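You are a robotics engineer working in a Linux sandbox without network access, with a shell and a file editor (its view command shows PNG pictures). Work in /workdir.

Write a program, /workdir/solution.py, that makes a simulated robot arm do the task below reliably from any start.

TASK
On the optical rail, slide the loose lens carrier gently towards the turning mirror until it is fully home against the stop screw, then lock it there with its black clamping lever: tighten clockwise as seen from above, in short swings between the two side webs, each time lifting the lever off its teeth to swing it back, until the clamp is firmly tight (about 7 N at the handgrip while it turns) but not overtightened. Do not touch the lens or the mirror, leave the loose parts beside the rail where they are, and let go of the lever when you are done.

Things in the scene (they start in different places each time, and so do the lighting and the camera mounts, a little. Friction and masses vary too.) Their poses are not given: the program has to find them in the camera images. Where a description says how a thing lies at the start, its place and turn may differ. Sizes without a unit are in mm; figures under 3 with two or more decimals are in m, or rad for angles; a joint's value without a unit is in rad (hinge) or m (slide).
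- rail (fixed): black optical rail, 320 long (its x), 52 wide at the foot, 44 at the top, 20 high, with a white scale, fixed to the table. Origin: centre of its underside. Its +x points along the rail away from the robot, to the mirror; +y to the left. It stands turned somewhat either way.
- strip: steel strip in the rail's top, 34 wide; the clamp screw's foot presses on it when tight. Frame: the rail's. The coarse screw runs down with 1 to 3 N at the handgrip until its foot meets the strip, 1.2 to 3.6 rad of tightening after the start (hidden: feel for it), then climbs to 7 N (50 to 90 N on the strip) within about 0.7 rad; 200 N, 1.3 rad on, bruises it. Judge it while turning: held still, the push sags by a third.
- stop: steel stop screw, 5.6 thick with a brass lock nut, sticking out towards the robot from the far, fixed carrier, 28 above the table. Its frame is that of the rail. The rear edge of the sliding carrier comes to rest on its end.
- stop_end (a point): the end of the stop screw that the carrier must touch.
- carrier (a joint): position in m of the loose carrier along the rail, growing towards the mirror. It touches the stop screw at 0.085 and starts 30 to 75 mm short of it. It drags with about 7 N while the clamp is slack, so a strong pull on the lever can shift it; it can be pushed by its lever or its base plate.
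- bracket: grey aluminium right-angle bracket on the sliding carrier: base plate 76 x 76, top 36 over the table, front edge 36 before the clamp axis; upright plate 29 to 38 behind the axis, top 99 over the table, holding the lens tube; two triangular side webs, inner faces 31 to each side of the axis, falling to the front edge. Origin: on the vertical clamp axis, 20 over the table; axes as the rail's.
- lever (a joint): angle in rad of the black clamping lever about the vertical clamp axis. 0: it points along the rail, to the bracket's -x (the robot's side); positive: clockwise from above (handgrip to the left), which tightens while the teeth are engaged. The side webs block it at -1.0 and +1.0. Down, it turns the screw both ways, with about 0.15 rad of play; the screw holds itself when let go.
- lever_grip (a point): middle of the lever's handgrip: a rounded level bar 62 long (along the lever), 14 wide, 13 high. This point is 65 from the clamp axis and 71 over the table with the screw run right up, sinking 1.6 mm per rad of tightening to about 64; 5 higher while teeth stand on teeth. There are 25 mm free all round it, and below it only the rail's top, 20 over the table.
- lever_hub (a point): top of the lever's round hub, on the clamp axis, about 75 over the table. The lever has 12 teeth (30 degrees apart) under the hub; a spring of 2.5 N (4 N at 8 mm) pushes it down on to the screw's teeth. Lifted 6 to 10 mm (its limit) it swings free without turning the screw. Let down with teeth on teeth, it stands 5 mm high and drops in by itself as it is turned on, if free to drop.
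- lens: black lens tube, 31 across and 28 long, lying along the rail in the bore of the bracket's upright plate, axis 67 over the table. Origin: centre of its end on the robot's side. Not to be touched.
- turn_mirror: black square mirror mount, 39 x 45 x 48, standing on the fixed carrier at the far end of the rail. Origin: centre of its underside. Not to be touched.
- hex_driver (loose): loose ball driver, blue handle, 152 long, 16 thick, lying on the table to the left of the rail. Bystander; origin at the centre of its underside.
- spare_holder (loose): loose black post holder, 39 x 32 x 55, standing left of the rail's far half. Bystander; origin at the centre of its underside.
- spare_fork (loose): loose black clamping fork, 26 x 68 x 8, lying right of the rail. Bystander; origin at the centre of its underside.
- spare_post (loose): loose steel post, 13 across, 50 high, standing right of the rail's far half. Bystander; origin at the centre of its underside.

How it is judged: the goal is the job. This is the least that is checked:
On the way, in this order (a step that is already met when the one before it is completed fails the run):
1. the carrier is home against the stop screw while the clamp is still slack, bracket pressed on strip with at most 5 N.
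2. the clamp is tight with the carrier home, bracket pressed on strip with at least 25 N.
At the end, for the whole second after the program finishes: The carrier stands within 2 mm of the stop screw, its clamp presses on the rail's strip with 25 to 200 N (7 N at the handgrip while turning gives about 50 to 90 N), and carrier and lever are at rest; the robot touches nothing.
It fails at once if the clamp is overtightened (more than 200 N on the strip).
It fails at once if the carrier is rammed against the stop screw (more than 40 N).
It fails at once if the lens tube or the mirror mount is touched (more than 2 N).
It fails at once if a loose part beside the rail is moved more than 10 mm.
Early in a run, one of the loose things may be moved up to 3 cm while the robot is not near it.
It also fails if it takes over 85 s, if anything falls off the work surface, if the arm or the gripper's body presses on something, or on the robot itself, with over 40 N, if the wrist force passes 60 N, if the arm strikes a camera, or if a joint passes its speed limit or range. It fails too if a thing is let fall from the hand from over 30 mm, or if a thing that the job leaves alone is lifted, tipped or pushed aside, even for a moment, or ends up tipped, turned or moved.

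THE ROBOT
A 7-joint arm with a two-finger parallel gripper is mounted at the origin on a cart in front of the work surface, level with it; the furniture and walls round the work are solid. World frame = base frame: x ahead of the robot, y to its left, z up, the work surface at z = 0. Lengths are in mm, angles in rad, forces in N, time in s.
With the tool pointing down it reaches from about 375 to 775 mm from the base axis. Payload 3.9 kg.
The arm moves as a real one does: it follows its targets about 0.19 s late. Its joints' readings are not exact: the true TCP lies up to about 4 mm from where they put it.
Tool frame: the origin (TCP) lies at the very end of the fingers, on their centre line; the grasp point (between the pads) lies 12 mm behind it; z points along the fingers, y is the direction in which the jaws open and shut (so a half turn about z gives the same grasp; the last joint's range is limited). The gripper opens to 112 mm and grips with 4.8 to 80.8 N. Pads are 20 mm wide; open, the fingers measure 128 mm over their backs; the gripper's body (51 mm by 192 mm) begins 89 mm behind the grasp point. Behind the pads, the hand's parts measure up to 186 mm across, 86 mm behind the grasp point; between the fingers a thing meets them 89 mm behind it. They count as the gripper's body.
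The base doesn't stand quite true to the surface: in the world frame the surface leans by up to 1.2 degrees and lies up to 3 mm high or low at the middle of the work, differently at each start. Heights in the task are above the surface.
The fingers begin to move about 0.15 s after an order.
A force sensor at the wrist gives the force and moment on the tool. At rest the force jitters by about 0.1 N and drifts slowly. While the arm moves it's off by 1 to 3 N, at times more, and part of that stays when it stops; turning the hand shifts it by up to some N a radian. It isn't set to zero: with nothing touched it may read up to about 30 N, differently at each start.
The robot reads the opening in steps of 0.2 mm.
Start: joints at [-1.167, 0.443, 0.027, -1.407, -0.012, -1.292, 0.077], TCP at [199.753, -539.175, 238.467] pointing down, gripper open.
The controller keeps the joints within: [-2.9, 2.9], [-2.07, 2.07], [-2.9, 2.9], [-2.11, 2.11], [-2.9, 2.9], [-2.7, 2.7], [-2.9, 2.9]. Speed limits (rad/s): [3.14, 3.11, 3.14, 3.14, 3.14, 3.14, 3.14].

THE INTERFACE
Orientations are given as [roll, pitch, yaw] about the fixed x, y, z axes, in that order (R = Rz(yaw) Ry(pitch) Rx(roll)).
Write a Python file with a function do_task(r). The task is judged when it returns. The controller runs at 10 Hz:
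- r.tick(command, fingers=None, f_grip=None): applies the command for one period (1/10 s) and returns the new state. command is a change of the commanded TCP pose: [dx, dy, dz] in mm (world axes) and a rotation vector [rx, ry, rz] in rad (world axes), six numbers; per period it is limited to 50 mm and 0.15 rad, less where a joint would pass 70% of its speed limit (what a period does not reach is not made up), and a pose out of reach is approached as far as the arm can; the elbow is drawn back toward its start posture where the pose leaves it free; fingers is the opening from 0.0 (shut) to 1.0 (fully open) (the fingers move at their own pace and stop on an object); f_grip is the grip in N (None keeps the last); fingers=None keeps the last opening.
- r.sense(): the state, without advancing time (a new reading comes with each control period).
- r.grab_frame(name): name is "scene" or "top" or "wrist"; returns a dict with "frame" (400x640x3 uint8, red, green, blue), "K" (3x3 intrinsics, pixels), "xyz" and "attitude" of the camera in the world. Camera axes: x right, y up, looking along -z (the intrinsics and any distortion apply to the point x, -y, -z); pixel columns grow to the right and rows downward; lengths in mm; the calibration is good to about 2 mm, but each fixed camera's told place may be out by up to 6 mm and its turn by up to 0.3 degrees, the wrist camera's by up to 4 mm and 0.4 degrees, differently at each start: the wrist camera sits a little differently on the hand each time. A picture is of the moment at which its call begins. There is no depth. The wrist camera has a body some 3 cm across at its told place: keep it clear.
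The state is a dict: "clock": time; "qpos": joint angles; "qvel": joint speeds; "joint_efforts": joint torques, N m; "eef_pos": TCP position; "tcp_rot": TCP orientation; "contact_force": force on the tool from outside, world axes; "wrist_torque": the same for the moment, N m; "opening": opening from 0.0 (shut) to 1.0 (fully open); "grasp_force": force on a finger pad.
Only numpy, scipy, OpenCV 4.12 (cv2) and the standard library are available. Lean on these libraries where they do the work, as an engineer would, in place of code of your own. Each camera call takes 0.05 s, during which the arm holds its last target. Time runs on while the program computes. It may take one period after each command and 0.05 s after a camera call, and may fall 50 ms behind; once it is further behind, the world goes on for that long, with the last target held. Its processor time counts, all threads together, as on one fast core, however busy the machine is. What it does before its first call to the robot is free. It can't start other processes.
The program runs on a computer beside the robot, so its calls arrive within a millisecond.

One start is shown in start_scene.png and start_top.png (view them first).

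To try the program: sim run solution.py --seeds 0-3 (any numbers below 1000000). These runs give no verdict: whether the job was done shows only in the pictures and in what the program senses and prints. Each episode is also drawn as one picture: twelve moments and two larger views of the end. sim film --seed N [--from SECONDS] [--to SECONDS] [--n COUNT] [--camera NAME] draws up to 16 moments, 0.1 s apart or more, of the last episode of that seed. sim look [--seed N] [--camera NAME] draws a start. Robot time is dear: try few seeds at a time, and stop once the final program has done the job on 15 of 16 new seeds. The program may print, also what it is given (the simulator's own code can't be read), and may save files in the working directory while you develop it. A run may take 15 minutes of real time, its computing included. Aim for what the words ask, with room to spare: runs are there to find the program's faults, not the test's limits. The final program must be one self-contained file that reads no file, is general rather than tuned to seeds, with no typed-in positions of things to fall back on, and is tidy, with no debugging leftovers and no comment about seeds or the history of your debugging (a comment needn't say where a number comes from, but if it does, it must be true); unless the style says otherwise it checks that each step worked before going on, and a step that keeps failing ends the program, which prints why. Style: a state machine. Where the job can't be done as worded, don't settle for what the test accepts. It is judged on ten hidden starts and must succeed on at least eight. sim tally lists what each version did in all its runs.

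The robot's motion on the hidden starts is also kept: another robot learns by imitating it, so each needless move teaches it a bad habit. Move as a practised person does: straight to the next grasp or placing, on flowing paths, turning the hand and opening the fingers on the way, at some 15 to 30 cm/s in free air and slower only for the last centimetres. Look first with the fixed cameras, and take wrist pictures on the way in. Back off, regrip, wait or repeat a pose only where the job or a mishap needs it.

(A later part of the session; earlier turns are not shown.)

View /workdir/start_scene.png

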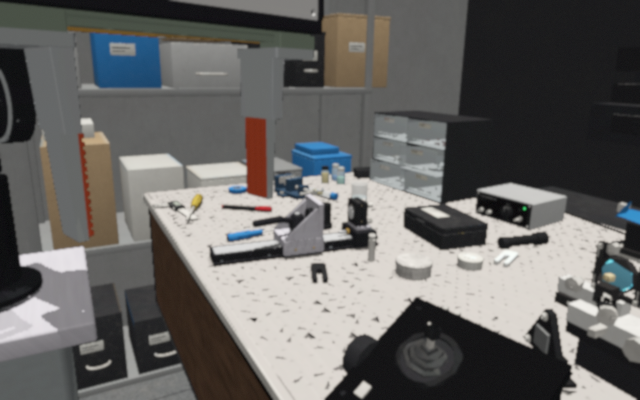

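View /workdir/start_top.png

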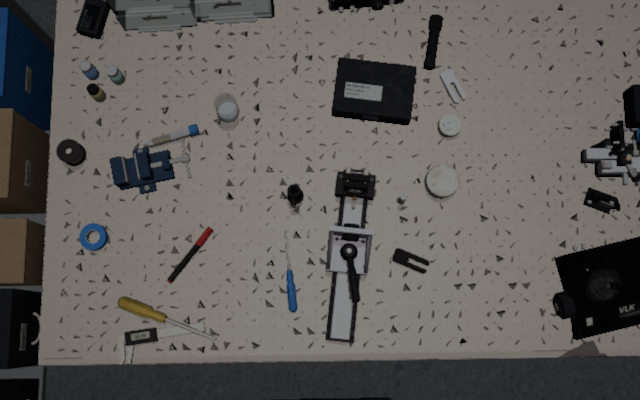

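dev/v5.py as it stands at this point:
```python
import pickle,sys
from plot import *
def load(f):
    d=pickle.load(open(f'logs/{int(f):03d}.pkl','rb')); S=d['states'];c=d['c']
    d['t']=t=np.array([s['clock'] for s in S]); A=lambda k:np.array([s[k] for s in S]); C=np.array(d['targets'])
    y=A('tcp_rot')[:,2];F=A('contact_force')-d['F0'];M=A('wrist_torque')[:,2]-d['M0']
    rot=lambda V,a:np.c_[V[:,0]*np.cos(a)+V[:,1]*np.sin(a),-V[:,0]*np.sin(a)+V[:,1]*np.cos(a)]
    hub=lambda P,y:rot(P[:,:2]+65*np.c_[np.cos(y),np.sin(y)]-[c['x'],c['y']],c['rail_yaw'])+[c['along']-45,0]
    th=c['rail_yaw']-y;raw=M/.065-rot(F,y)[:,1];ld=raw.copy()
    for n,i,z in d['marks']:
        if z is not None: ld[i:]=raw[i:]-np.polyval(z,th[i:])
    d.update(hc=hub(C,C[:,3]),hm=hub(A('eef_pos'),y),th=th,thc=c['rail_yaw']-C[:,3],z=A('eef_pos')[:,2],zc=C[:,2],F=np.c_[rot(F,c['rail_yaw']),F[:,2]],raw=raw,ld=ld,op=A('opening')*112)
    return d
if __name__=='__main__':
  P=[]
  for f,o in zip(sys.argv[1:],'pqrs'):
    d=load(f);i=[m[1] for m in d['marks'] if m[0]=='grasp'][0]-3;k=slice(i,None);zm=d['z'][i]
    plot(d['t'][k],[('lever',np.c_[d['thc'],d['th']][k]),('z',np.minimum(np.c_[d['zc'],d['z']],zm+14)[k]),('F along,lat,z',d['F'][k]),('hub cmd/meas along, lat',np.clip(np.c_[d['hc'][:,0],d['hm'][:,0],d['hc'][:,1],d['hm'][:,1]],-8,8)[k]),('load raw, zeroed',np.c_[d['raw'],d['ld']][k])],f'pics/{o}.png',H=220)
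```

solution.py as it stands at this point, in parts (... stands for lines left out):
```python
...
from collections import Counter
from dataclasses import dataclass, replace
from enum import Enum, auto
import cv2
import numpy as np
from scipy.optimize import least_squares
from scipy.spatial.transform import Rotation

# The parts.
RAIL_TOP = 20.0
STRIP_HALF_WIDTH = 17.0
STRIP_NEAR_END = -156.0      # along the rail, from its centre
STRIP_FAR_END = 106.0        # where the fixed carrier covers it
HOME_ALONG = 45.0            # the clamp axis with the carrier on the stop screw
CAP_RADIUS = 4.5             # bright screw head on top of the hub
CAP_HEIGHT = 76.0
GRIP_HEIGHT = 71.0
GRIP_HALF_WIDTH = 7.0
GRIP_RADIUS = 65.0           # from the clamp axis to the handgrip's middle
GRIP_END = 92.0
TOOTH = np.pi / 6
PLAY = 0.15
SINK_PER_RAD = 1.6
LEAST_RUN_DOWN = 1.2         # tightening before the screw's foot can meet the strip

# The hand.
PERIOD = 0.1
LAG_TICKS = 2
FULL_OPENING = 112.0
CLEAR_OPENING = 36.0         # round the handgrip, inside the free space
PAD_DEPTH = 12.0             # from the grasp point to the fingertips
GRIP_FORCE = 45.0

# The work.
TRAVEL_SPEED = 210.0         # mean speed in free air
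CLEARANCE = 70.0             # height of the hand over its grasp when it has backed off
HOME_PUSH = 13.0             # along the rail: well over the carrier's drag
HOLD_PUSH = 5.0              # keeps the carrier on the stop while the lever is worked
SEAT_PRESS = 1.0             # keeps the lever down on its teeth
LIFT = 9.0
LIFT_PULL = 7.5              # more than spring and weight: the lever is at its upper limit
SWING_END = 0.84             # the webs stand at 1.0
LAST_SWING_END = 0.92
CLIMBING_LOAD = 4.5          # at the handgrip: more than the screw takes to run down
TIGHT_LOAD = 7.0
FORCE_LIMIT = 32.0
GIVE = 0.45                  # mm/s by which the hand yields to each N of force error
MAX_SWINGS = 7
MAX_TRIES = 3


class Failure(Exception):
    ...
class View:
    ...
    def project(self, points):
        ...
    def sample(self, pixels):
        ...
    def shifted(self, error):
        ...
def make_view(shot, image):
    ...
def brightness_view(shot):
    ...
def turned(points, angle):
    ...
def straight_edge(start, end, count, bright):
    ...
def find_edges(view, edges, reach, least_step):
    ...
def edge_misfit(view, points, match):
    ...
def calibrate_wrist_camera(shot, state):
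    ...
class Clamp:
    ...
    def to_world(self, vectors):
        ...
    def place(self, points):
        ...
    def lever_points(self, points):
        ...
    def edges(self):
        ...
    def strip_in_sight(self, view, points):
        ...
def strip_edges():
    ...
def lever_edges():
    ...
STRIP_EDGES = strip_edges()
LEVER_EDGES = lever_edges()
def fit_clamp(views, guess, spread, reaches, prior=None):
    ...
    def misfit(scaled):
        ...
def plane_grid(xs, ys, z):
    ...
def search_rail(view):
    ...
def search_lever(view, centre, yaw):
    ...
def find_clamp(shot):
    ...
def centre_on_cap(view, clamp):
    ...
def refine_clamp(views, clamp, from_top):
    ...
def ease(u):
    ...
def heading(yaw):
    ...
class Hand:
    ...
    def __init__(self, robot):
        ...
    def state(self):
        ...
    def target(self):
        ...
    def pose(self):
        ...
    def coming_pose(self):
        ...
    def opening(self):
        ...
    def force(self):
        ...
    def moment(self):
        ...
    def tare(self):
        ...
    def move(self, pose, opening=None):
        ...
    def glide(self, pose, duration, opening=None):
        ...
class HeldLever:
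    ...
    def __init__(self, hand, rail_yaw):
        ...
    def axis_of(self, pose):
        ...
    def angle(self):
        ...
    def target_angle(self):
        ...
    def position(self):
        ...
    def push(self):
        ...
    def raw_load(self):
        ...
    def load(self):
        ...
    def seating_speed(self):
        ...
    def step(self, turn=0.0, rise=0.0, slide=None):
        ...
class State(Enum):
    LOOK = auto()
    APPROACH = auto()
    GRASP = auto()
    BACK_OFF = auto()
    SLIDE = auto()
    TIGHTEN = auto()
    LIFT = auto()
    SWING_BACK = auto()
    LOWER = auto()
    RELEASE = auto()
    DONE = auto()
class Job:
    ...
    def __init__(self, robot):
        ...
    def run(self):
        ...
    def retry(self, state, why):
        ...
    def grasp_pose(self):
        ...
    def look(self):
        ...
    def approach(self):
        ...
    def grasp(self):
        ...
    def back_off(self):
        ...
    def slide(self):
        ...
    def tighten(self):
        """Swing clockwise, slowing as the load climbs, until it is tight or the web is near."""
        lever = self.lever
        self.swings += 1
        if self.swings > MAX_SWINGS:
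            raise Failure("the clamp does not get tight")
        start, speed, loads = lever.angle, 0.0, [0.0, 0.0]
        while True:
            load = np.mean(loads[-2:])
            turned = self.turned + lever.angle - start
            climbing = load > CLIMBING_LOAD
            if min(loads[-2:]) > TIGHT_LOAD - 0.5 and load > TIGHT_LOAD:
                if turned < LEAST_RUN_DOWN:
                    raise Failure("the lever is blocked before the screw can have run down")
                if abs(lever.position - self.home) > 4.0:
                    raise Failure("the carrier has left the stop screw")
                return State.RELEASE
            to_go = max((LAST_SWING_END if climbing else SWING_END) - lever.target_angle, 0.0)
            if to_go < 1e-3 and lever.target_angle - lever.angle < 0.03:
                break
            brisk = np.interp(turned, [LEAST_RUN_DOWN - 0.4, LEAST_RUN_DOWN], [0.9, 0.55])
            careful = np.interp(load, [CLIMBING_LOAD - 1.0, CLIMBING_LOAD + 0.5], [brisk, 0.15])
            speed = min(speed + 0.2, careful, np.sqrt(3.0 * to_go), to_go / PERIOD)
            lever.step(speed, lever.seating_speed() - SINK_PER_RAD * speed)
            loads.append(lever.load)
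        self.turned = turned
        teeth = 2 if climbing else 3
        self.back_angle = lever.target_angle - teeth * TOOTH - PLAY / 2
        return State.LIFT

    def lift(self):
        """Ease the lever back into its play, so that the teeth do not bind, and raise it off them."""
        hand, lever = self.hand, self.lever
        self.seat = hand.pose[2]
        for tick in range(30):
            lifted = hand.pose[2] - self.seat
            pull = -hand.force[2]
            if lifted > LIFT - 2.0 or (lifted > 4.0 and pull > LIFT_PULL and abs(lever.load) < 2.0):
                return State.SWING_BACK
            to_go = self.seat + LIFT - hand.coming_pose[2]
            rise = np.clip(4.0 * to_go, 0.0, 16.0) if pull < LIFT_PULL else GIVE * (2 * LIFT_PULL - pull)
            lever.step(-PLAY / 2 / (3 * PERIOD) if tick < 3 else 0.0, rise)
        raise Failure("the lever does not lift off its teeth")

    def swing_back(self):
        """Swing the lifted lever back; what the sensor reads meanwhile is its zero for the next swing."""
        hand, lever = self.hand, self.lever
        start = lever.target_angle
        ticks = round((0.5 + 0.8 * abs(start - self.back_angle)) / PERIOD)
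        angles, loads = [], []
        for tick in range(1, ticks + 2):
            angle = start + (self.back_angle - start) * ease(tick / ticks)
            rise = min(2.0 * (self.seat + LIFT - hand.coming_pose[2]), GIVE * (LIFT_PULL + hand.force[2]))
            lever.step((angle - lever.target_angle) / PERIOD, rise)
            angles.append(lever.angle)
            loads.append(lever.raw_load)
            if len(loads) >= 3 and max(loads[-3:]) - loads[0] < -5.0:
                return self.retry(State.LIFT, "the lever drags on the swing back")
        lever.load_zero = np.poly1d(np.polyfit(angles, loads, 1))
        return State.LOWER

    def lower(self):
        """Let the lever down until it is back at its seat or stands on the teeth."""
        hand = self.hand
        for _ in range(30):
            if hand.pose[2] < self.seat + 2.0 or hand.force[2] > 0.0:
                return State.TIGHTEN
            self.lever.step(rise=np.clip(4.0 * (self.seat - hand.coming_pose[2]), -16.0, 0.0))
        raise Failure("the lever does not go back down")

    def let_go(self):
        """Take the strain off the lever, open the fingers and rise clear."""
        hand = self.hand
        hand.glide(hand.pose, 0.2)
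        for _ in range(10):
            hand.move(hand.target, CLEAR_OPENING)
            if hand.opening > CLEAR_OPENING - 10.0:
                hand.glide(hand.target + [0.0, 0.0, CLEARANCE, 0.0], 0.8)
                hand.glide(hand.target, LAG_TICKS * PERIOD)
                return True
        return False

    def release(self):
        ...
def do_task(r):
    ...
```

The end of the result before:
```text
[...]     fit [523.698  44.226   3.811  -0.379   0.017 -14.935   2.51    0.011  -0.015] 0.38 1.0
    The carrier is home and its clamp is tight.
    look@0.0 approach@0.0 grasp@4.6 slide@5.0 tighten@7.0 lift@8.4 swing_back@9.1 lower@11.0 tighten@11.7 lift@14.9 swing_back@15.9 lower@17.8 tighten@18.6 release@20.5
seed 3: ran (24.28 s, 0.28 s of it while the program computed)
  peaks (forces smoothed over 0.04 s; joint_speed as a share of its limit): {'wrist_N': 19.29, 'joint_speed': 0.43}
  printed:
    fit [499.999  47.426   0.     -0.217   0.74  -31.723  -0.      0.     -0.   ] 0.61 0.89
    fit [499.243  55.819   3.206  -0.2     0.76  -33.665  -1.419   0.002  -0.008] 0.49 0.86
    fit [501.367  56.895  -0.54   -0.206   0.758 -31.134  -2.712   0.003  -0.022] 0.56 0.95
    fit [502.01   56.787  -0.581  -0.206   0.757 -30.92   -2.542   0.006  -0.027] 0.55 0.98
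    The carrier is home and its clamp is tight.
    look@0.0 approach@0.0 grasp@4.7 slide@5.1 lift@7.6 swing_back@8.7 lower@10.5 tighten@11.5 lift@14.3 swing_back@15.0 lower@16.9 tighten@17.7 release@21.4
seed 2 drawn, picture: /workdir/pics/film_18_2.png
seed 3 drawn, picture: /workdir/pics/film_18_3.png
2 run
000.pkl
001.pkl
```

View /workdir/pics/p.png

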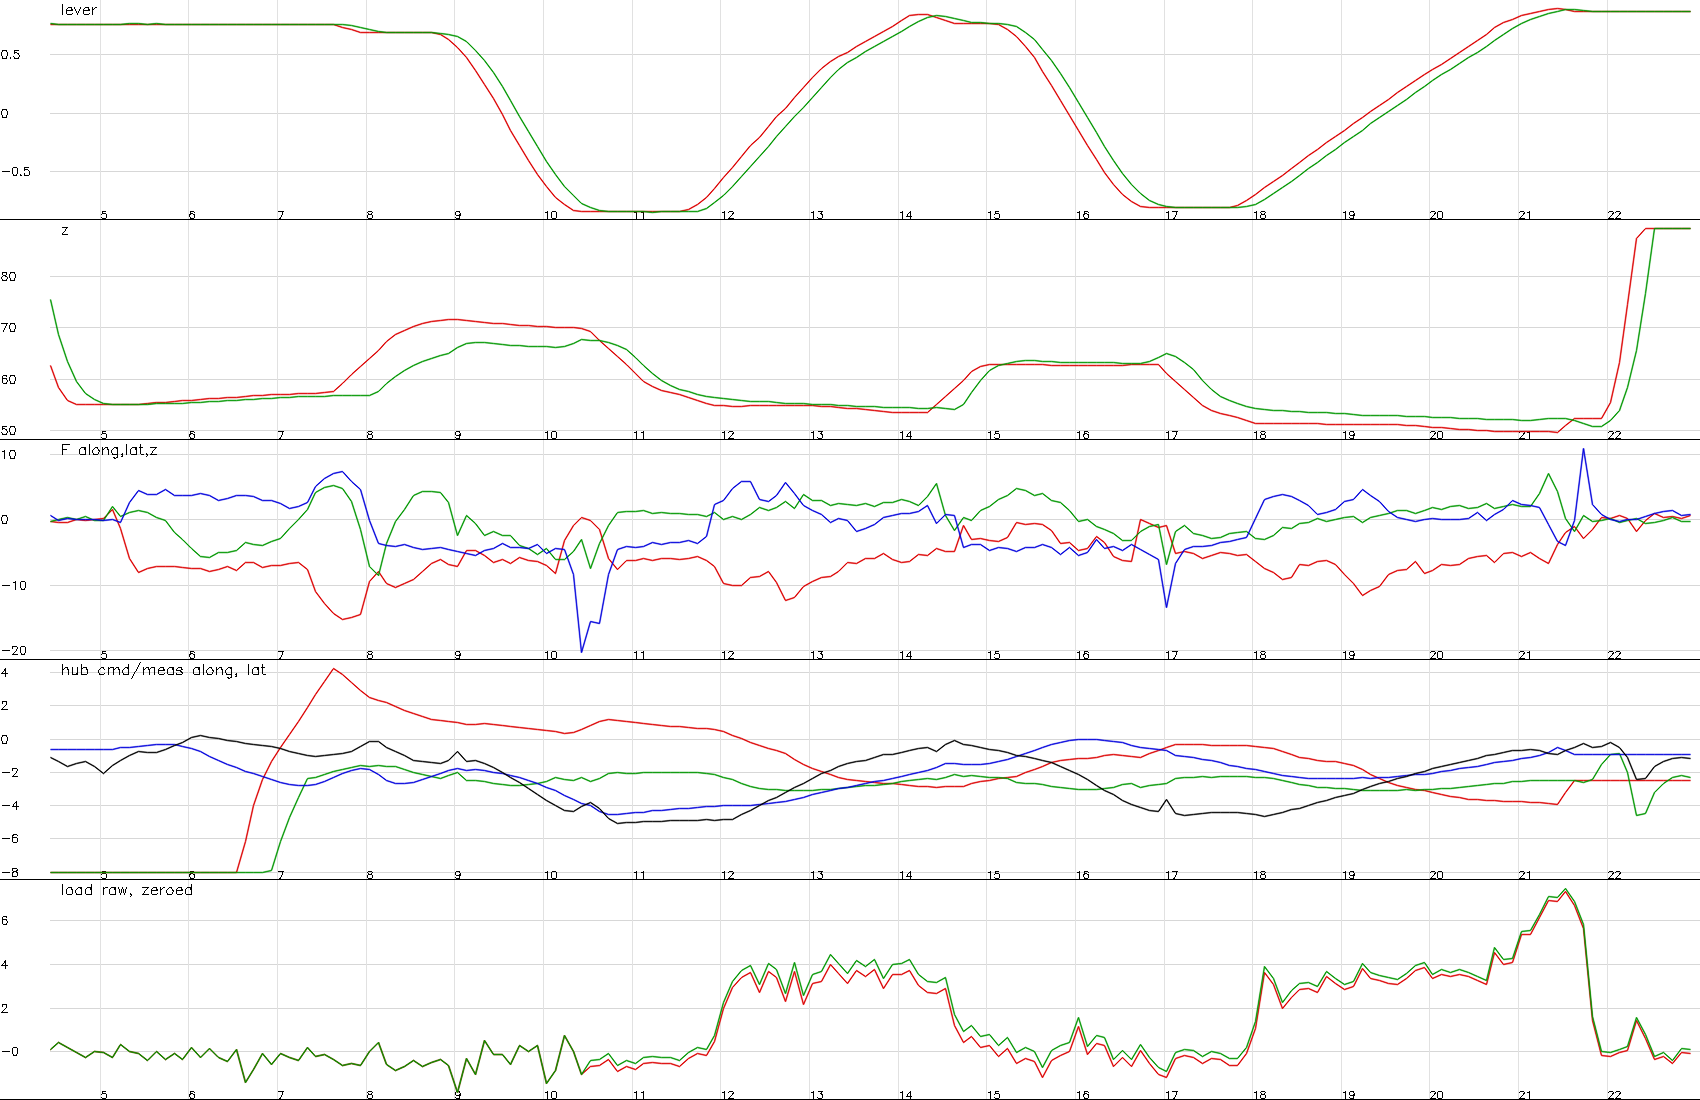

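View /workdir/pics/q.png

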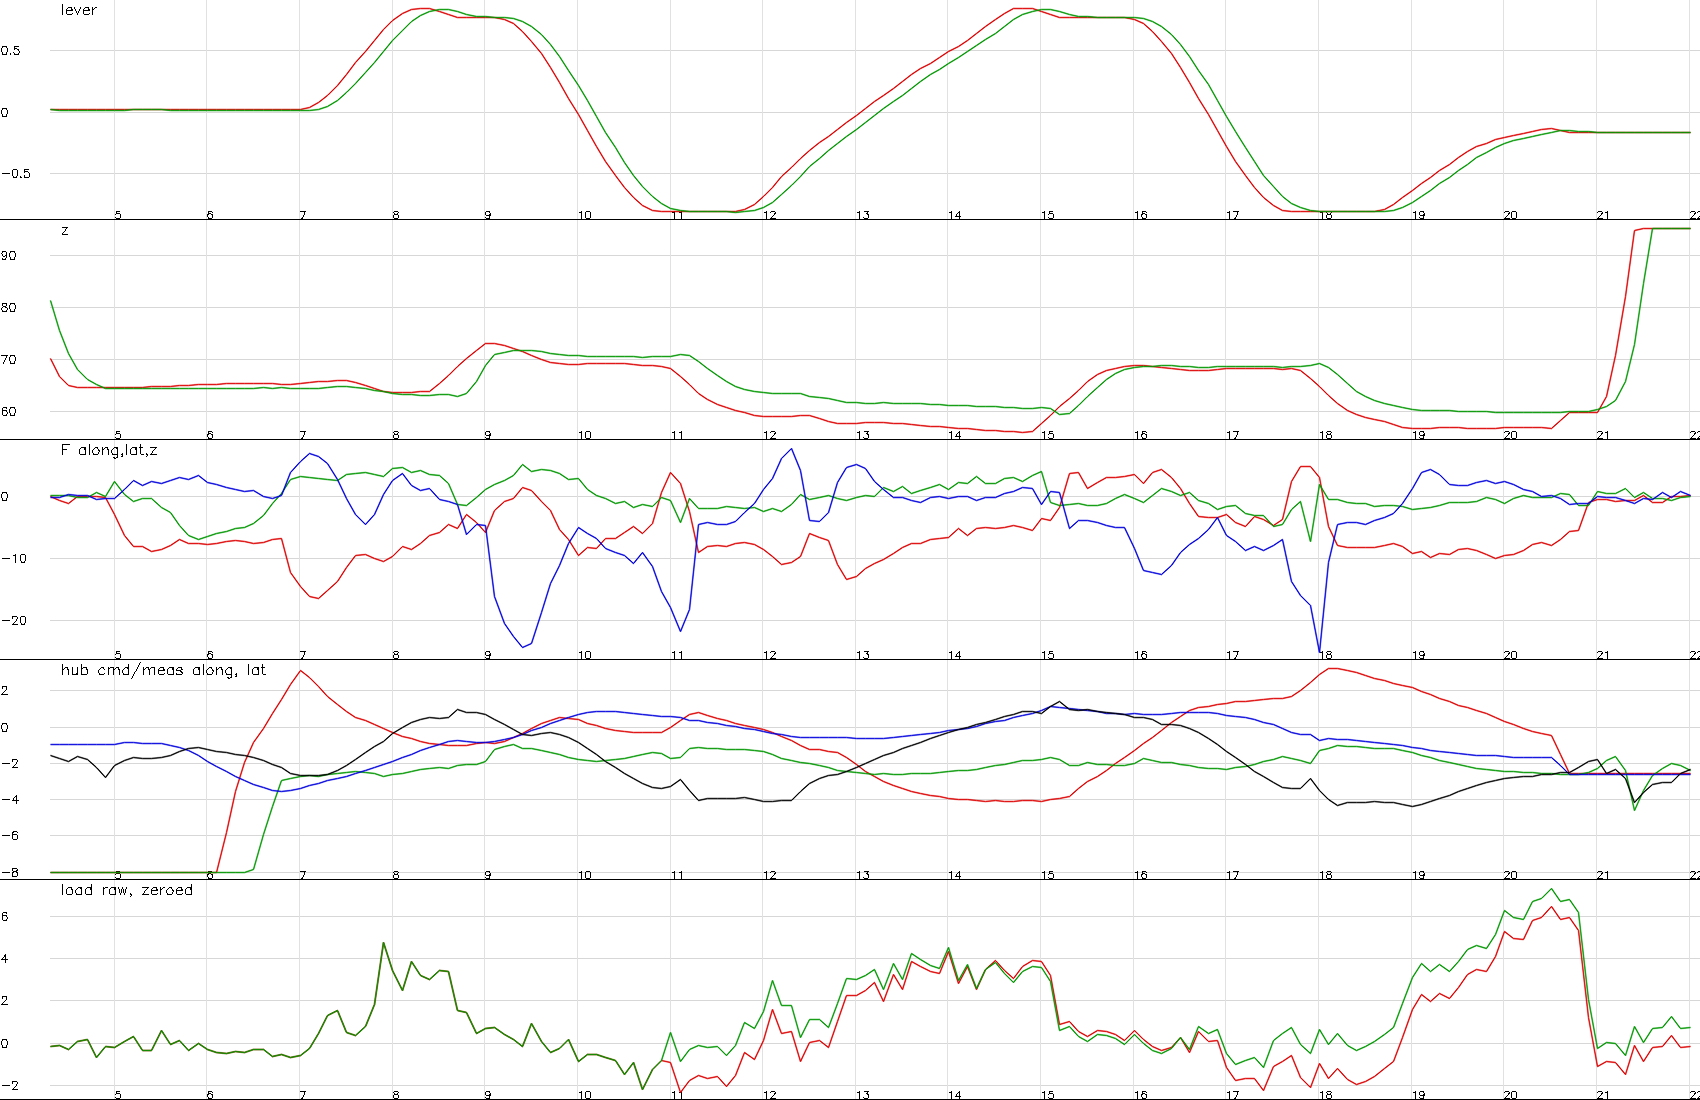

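```bash
cd /workdir; python3 - <<'E'
s=open('solution.py').read()
def rep(a,b):
    global s
    assert s.count(a)==1,a
    s=s.replace(a,b)
rep("HOME_ALONG = 45.0 ","HOME_ALONG = 43.0 ")
rep("GRIP_FORCE = 45.0","GRIP_FORCE = 55.0")
rep("SINK_PER_RAD = 1.6\n","SINK_PER_RAD = 1.6\nLIFT_LIMIT = 10.0\n")
rep("HOLD_PUSH = 5.0 ","HOLD_PUSH = 9.0 ")
rep("SEAT_PRESS = 1.0","SEAT_PRESS = 2.0")
rep("LIFT = 9.0\nLIFT_PULL = 7.5","LIFT_HEIGHT = 8.0\nLIFT_PULL = 8.0")
rep("FORCE_LIMIT = 32.0","FORCE_LIMIT = 38.0")
rep('''            brisk = np.interp(turned, [LEAST_RUN_DOWN - 0.4, LEAST_RUN_DOWN], [0.9, 0.55])
            careful = np.interp(load, [CLIMBING_LOAD - 1.0, CLIMBING_LOAD + 0.5], [brisk, 0.15])
''','''            careful = np.interp(load, [CLIMBING_LOAD - 0.7, CLIMBING_LOAD + 0.7], [0.6, 0.2])
''')
rep("CLIMBING_LOAD = 4.5","CLIMBING_LOAD = 4.8")
rep('''            if lifted > LIFT - 2.0 or (lifted > 4.0 and pull > LIFT_PULL and abs(lever.load) < 2.0):
                return State.SWING_BACK
            to_go = self.seat + LIFT - hand.coming_pose[2]
            rise = np.clip(4.0 * to_go, 0.0, 16.0) if pull < LIFT_PULL else GIVE * (2 * LIFT_PULL - pull)
''','''            at_limit = lifted > 3.5 and pull > LIFT_PULL and abs(lever.load) < 2.0
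            if at_limit or lifted > LIFT_HEIGHT - 2.5:
                return State.SWING_BACK
            to_go = self.seat + LIFT_HEIGHT - hand.coming_pose[2]
            rise = np.clip(3.0 * to_go, 0.0, 14.0) if pull < LIFT_PULL else GIVE * (2 * LIFT_PULL - pull)
''')
rep('''            rise = min(2.0 * (self.seat + LIFT - hand.coming_pose[2]), GIVE * (LIFT_PULL + hand.force[2]))
''','''            if -hand.force[2] > LIFT_PULL:
                self.seat = min(self.seat, hand.pose[2] - LIFT_LIMIT)
            rise = 2.5 * (self.seat + LIFT_HEIGHT - hand.coming_pose[2])
            if tick > ticks - 2:
                rise = -7.0
''')
rep('''        for _ in range(30):
            if hand.pose[2] < self.seat + 2.0 or hand.force[2] > 0.0:
                return State.TIGHTEN
            self.lever.step(rise=np.clip(4.0 * (self.seat - hand.coming_pose[2]), -16.0, 0.0))
''','''        for _ in range(30):
            if hand.force[2] > -1.5 or hand.pose[2] < self.seat - 3.0:
                return State.TIGHTEN
            self.lever.step(rise=np.clip(4.0 * (self.seat - hand.coming_pose[2]), -14.0, -5.0))
''')
rep("hand.glide(hand.pose, 0.2)","hand.glide((hand.pose + hand.target) / 2, 0.2, CLEAR_OPENING)")
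open('solution.py','w').write(s)
# characterisation variant
rep("TIGHT_LOAD = 7.0","TIGHT_LOAD = 12.0")
rep("            speed = min(speed + 0.2, careful,","            careful = 0.15 if (self.swings==1 and 0<lever.angle<.35) or turned>2 or load>5.5 else .6\n            speed = min(speed + 0.2, careful,")
open('dev/char.py','w').write(s+open('dev/tail.py').read())
E
sim run dev/char.py --seeds 4-5 | grep -v fit; python3 dev/v5.py 2 3
```

View /workdir/pics/p.png

View /workdir/pics/q.png

```text
seed 4: ran (16.48 s, 0.28 s of it while the program computed)
  peaks (forces smoothed over 0.04 s; joint_speed as a share of its limit): {'wrist_N': 24.58, 'joint_speed': 0.44}
  printed:
    Trying again: the lever drags on the swing back
    Gave up in LIFT: the lever does not lift off its teeth
    look@0.0 approach@0.0 grasp@4.6 slide@5.0 lift@7.4 swing_back@9.0 lift@10.8
seed 5: ran (37.09 s, 0.29 s of it while the program computed)
  peaks (forces smoothed over 0.04 s; joint_speed as a share of its limit): {'wrist_N': 19.17, 'joint_speed': 0.41}
  printed:
    The carrier is home and its clamp is tight.
    look@0.0 approach@0.0 grasp@4.6 slide@5.0 tighten@7.1 lift@10.7 swing_back@11.7 lower@13.6 tighten@14.8 lift@21.1 swing_back@22.2 lower@24.1 tighten@25.3 release@34.4
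seed 4 drawn, picture: /workdir/pics/film_20_4.png
seed 5 drawn, picture: /workdir/pics/film_20_5.png
2 run
```

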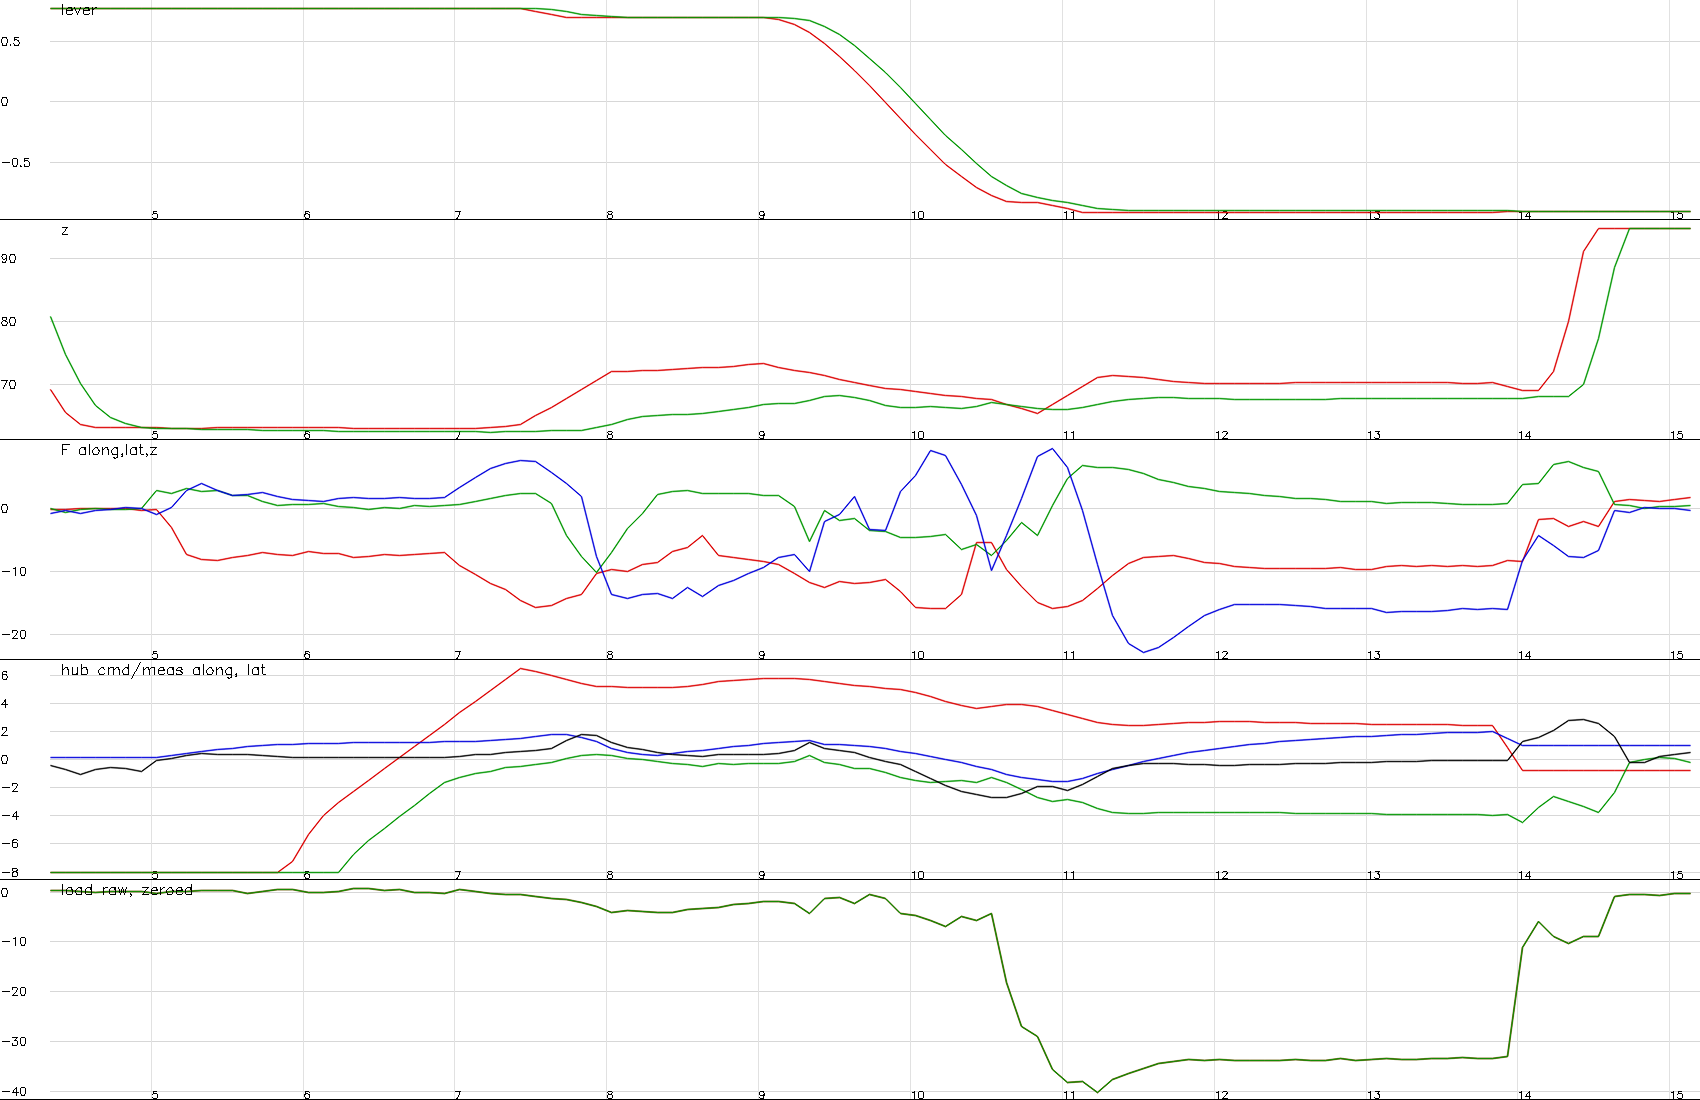

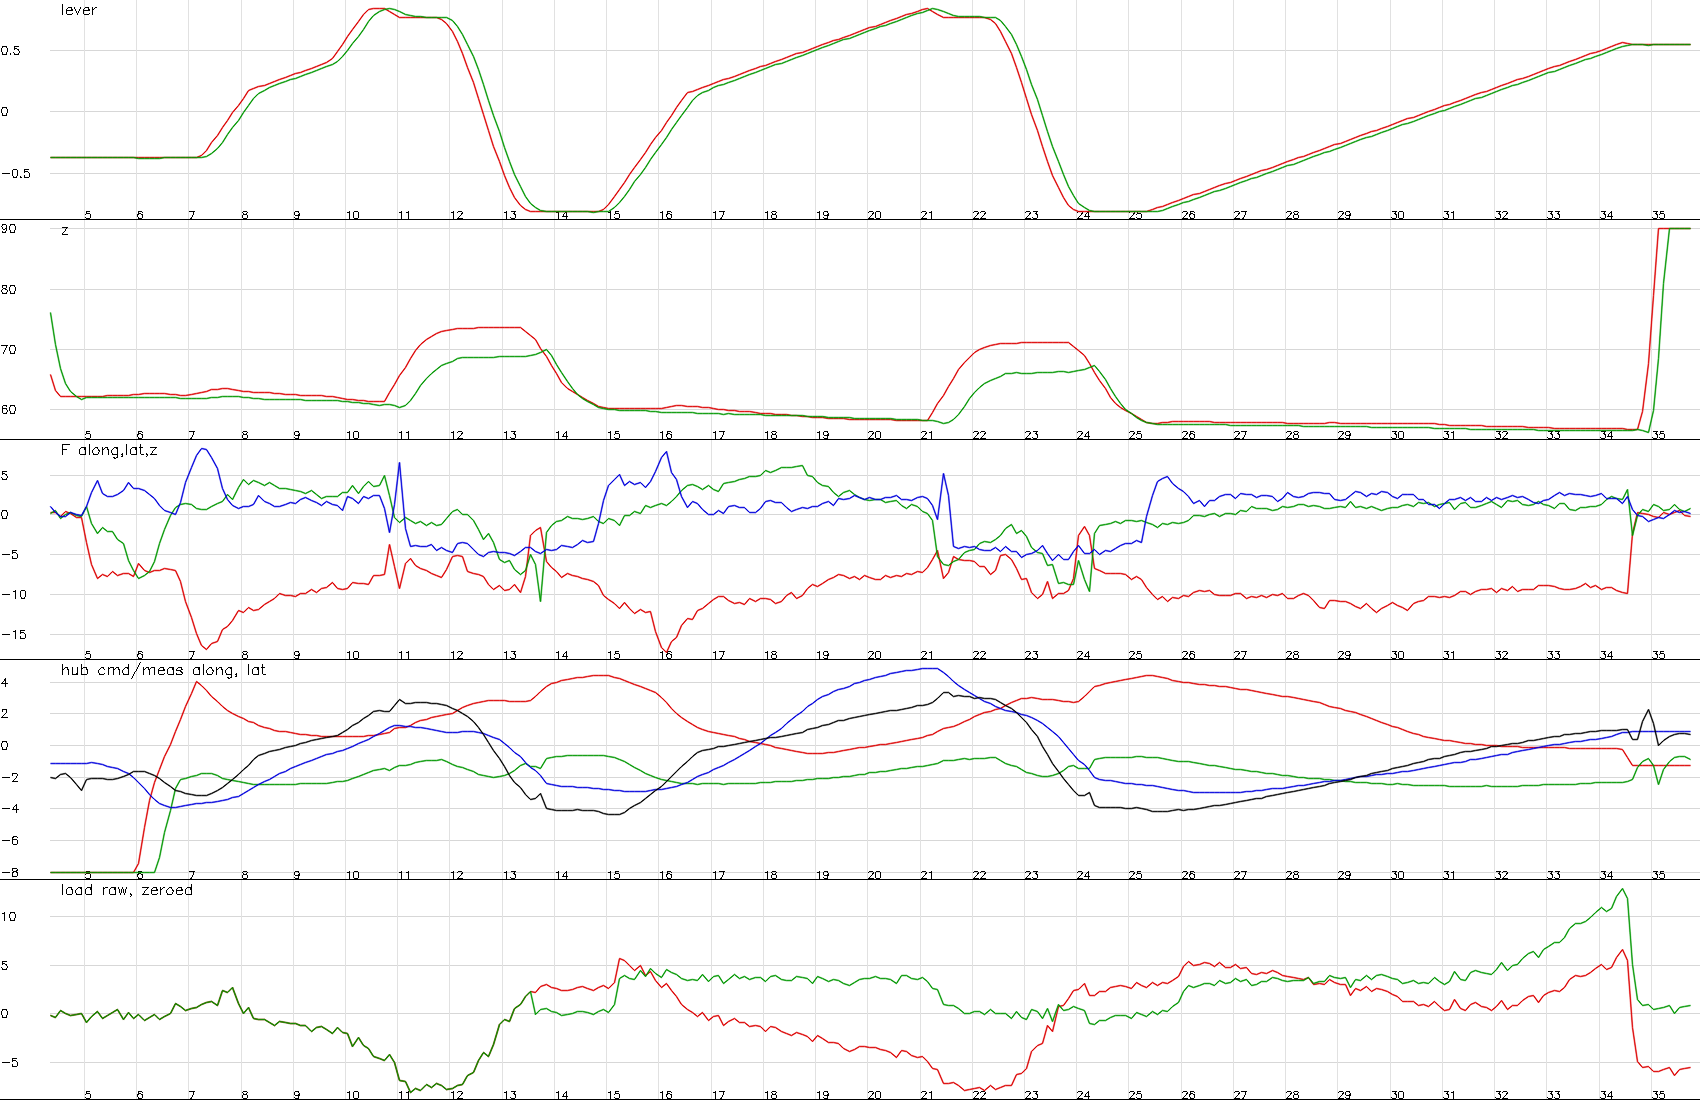

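```bash
cd /workdir; cat > dev/v6.py <<'E'
from v5 import *
np.set_printoptions(suppress=True,precision=2,linewidth=170)
for f in sys.argv[1:]:
    d=load(f);S=d['states'];i=[m[1] for m in d['marks'] if m[0]=='grasp'][0]
    A=lambda k:np.array([s[k] for s in S]);y=A('tcp_rot')[:,2];F=A('contact_force');M=A('wrist_torque')
    print(f,'F0',F[0],'M0',M[0])
    print(np.c_[y,A('qpos')[:,6],F-d['F0'],M[:,2]-d['M0'],d['raw']][list(range(0,i,4))+[-1]])
    for n,j,z in d['marks']:
        if n=='lower': print(z)
E
python3 dev/v6.py 3 1; python3 - <<'E'
import sys;sys.path.insert(0,'dev')
from v5 import *
d=load(3);k=(d['t']>30)&(d['t']<34.6);print(np.c_[d['th'],d['ld'],d['z']][k][::2].round(2))
E
```

```text
3 F0 [ 1.46 -7.82 -1.55] M0 [-0.53 -0.05 -0.23]
[[-1.22  0.08  0.44  0.93  0.02 -0.41 -7.12]
 [-1.2   0.07  0.47  0.63 -0.29 -0.44 -7.45]
 [-1.09  0.05 -0.96  1.25  0.91 -0.38 -5.65]
 [-0.91  0.05  0.49  1.57 -0.   -0.34 -6.59]
 [-0.68  0.07  0.38  0.37  1.45 -0.27 -4.65]
 [-0.44  0.14 -1.39 -0.72  0.19 -0.17 -1.4 ]
 [-0.23  0.2   0.97  0.37  0.65 -0.1  -2.04]
 [-0.06  0.24  0.22 -0.03  1.35 -0.02 -0.3 ]
 [ 0.03  0.26  0.22  0.47  0.08  0.   -0.46]
 [ 0.03  0.26 -0.59 -0.26 -0.34 -0.    0.22]
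 [ 0.03  0.25 -0.39 -0.35 -0.15  0.    0.4 ]
 [-0.88  1.05  0.09  0.76  0.21 -0.32 -5.51]]
[-6.56 -2.82]
[-6.99 -2.61]
1 F0 [-0.27 -2.38 -9.61] M0 [ 0.06 -0.14  0.03]
[[-1.22  0.08 -0.26 -0.1  -0.07  0.01  0.5 ]
 [-1.21  0.08 -0.33 -0.99 -0.36  0.02  0.92]
 [-1.14  0.09 -0.94 -0.97  0.36  0.03  1.64]
 [-1.02  0.14 -0.36  0.87 -0.8   0.02  0.18]
 [-0.88  0.25 -1.16 -0.2   0.33  0.02  1.26]
 [-0.73  0.4  -0.32  0.71 -0.02  0.01 -0.09]
 [-0.58  0.56  0.02  1.78 -1.66 -0.   -1.51]
 [-0.47  0.67 -0.45 -0.51  0.02  0.    0.68]
 [-0.4   0.73 -0.36 -0.01 -0.15 -0.01 -0.03]
 [-0.4   0.74 -0.26  0.22  0.21  0.   -0.04]
 [-0.39  0.73 -0.84  0.64  0.3  -0.   -0.29]
 [-0.21  0.33  0.15 -0.01  0.23 -0.01 -0.15]]
[ 1.05 -0.6 ]
[ 1.16 -0.7 ]
[[-1.300e-01  3.630e+00  5.713e+01]
 [-1.000e-01  3.160e+00  5.710e+01]
 [-7.000e-02  3.410e+00  5.706e+01]
 [-4.000e-02  3.230e+00  5.704e+01]
 [-1.000e-02  3.790e+00  5.702e+01]
 [ 2.000e-02  3.060e+00  5.698e+01]
 [ 5.000e-02  4.370e+00  5.691e+01]
 [ 8.000e-02  3.450e+00  5.688e+01]
 [ 1.100e-01  4.480e+00  5.685e+01]
 [ 1.400e-01  4.180e+00  5.684e+01]
 [ 1.700e-01  4.590e+00  5.679e+01]
 [ 2.000e-01  4.460e+00  5.677e+01]
 [ 2.300e-01  5.090e+00  5.671e+01]
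 [ 2.600e-01  6.210e+00  5.673e+01]
 [ 2.900e-01  5.830e+00  5.669e+01]
 [ 3.200e-01  6.980e+00  5.665e+01]
 [ 3.500e-01  7.380e+00  5.663e+01]
 [ 3.800e-01  8.730e+00  5.661e+01]
 [ 4.100e-01  9.280e+00  5.661e+01]
 [ 4.400e-01  9.940e+00  5.659e+01]
 [ 4.600e-01  1.091e+01  5.659e+01]
 [ 4.900e-01  1.084e+01  5.656e+01]
 [ 5.300e-01  1.294e+01  5.657e+01]]
```

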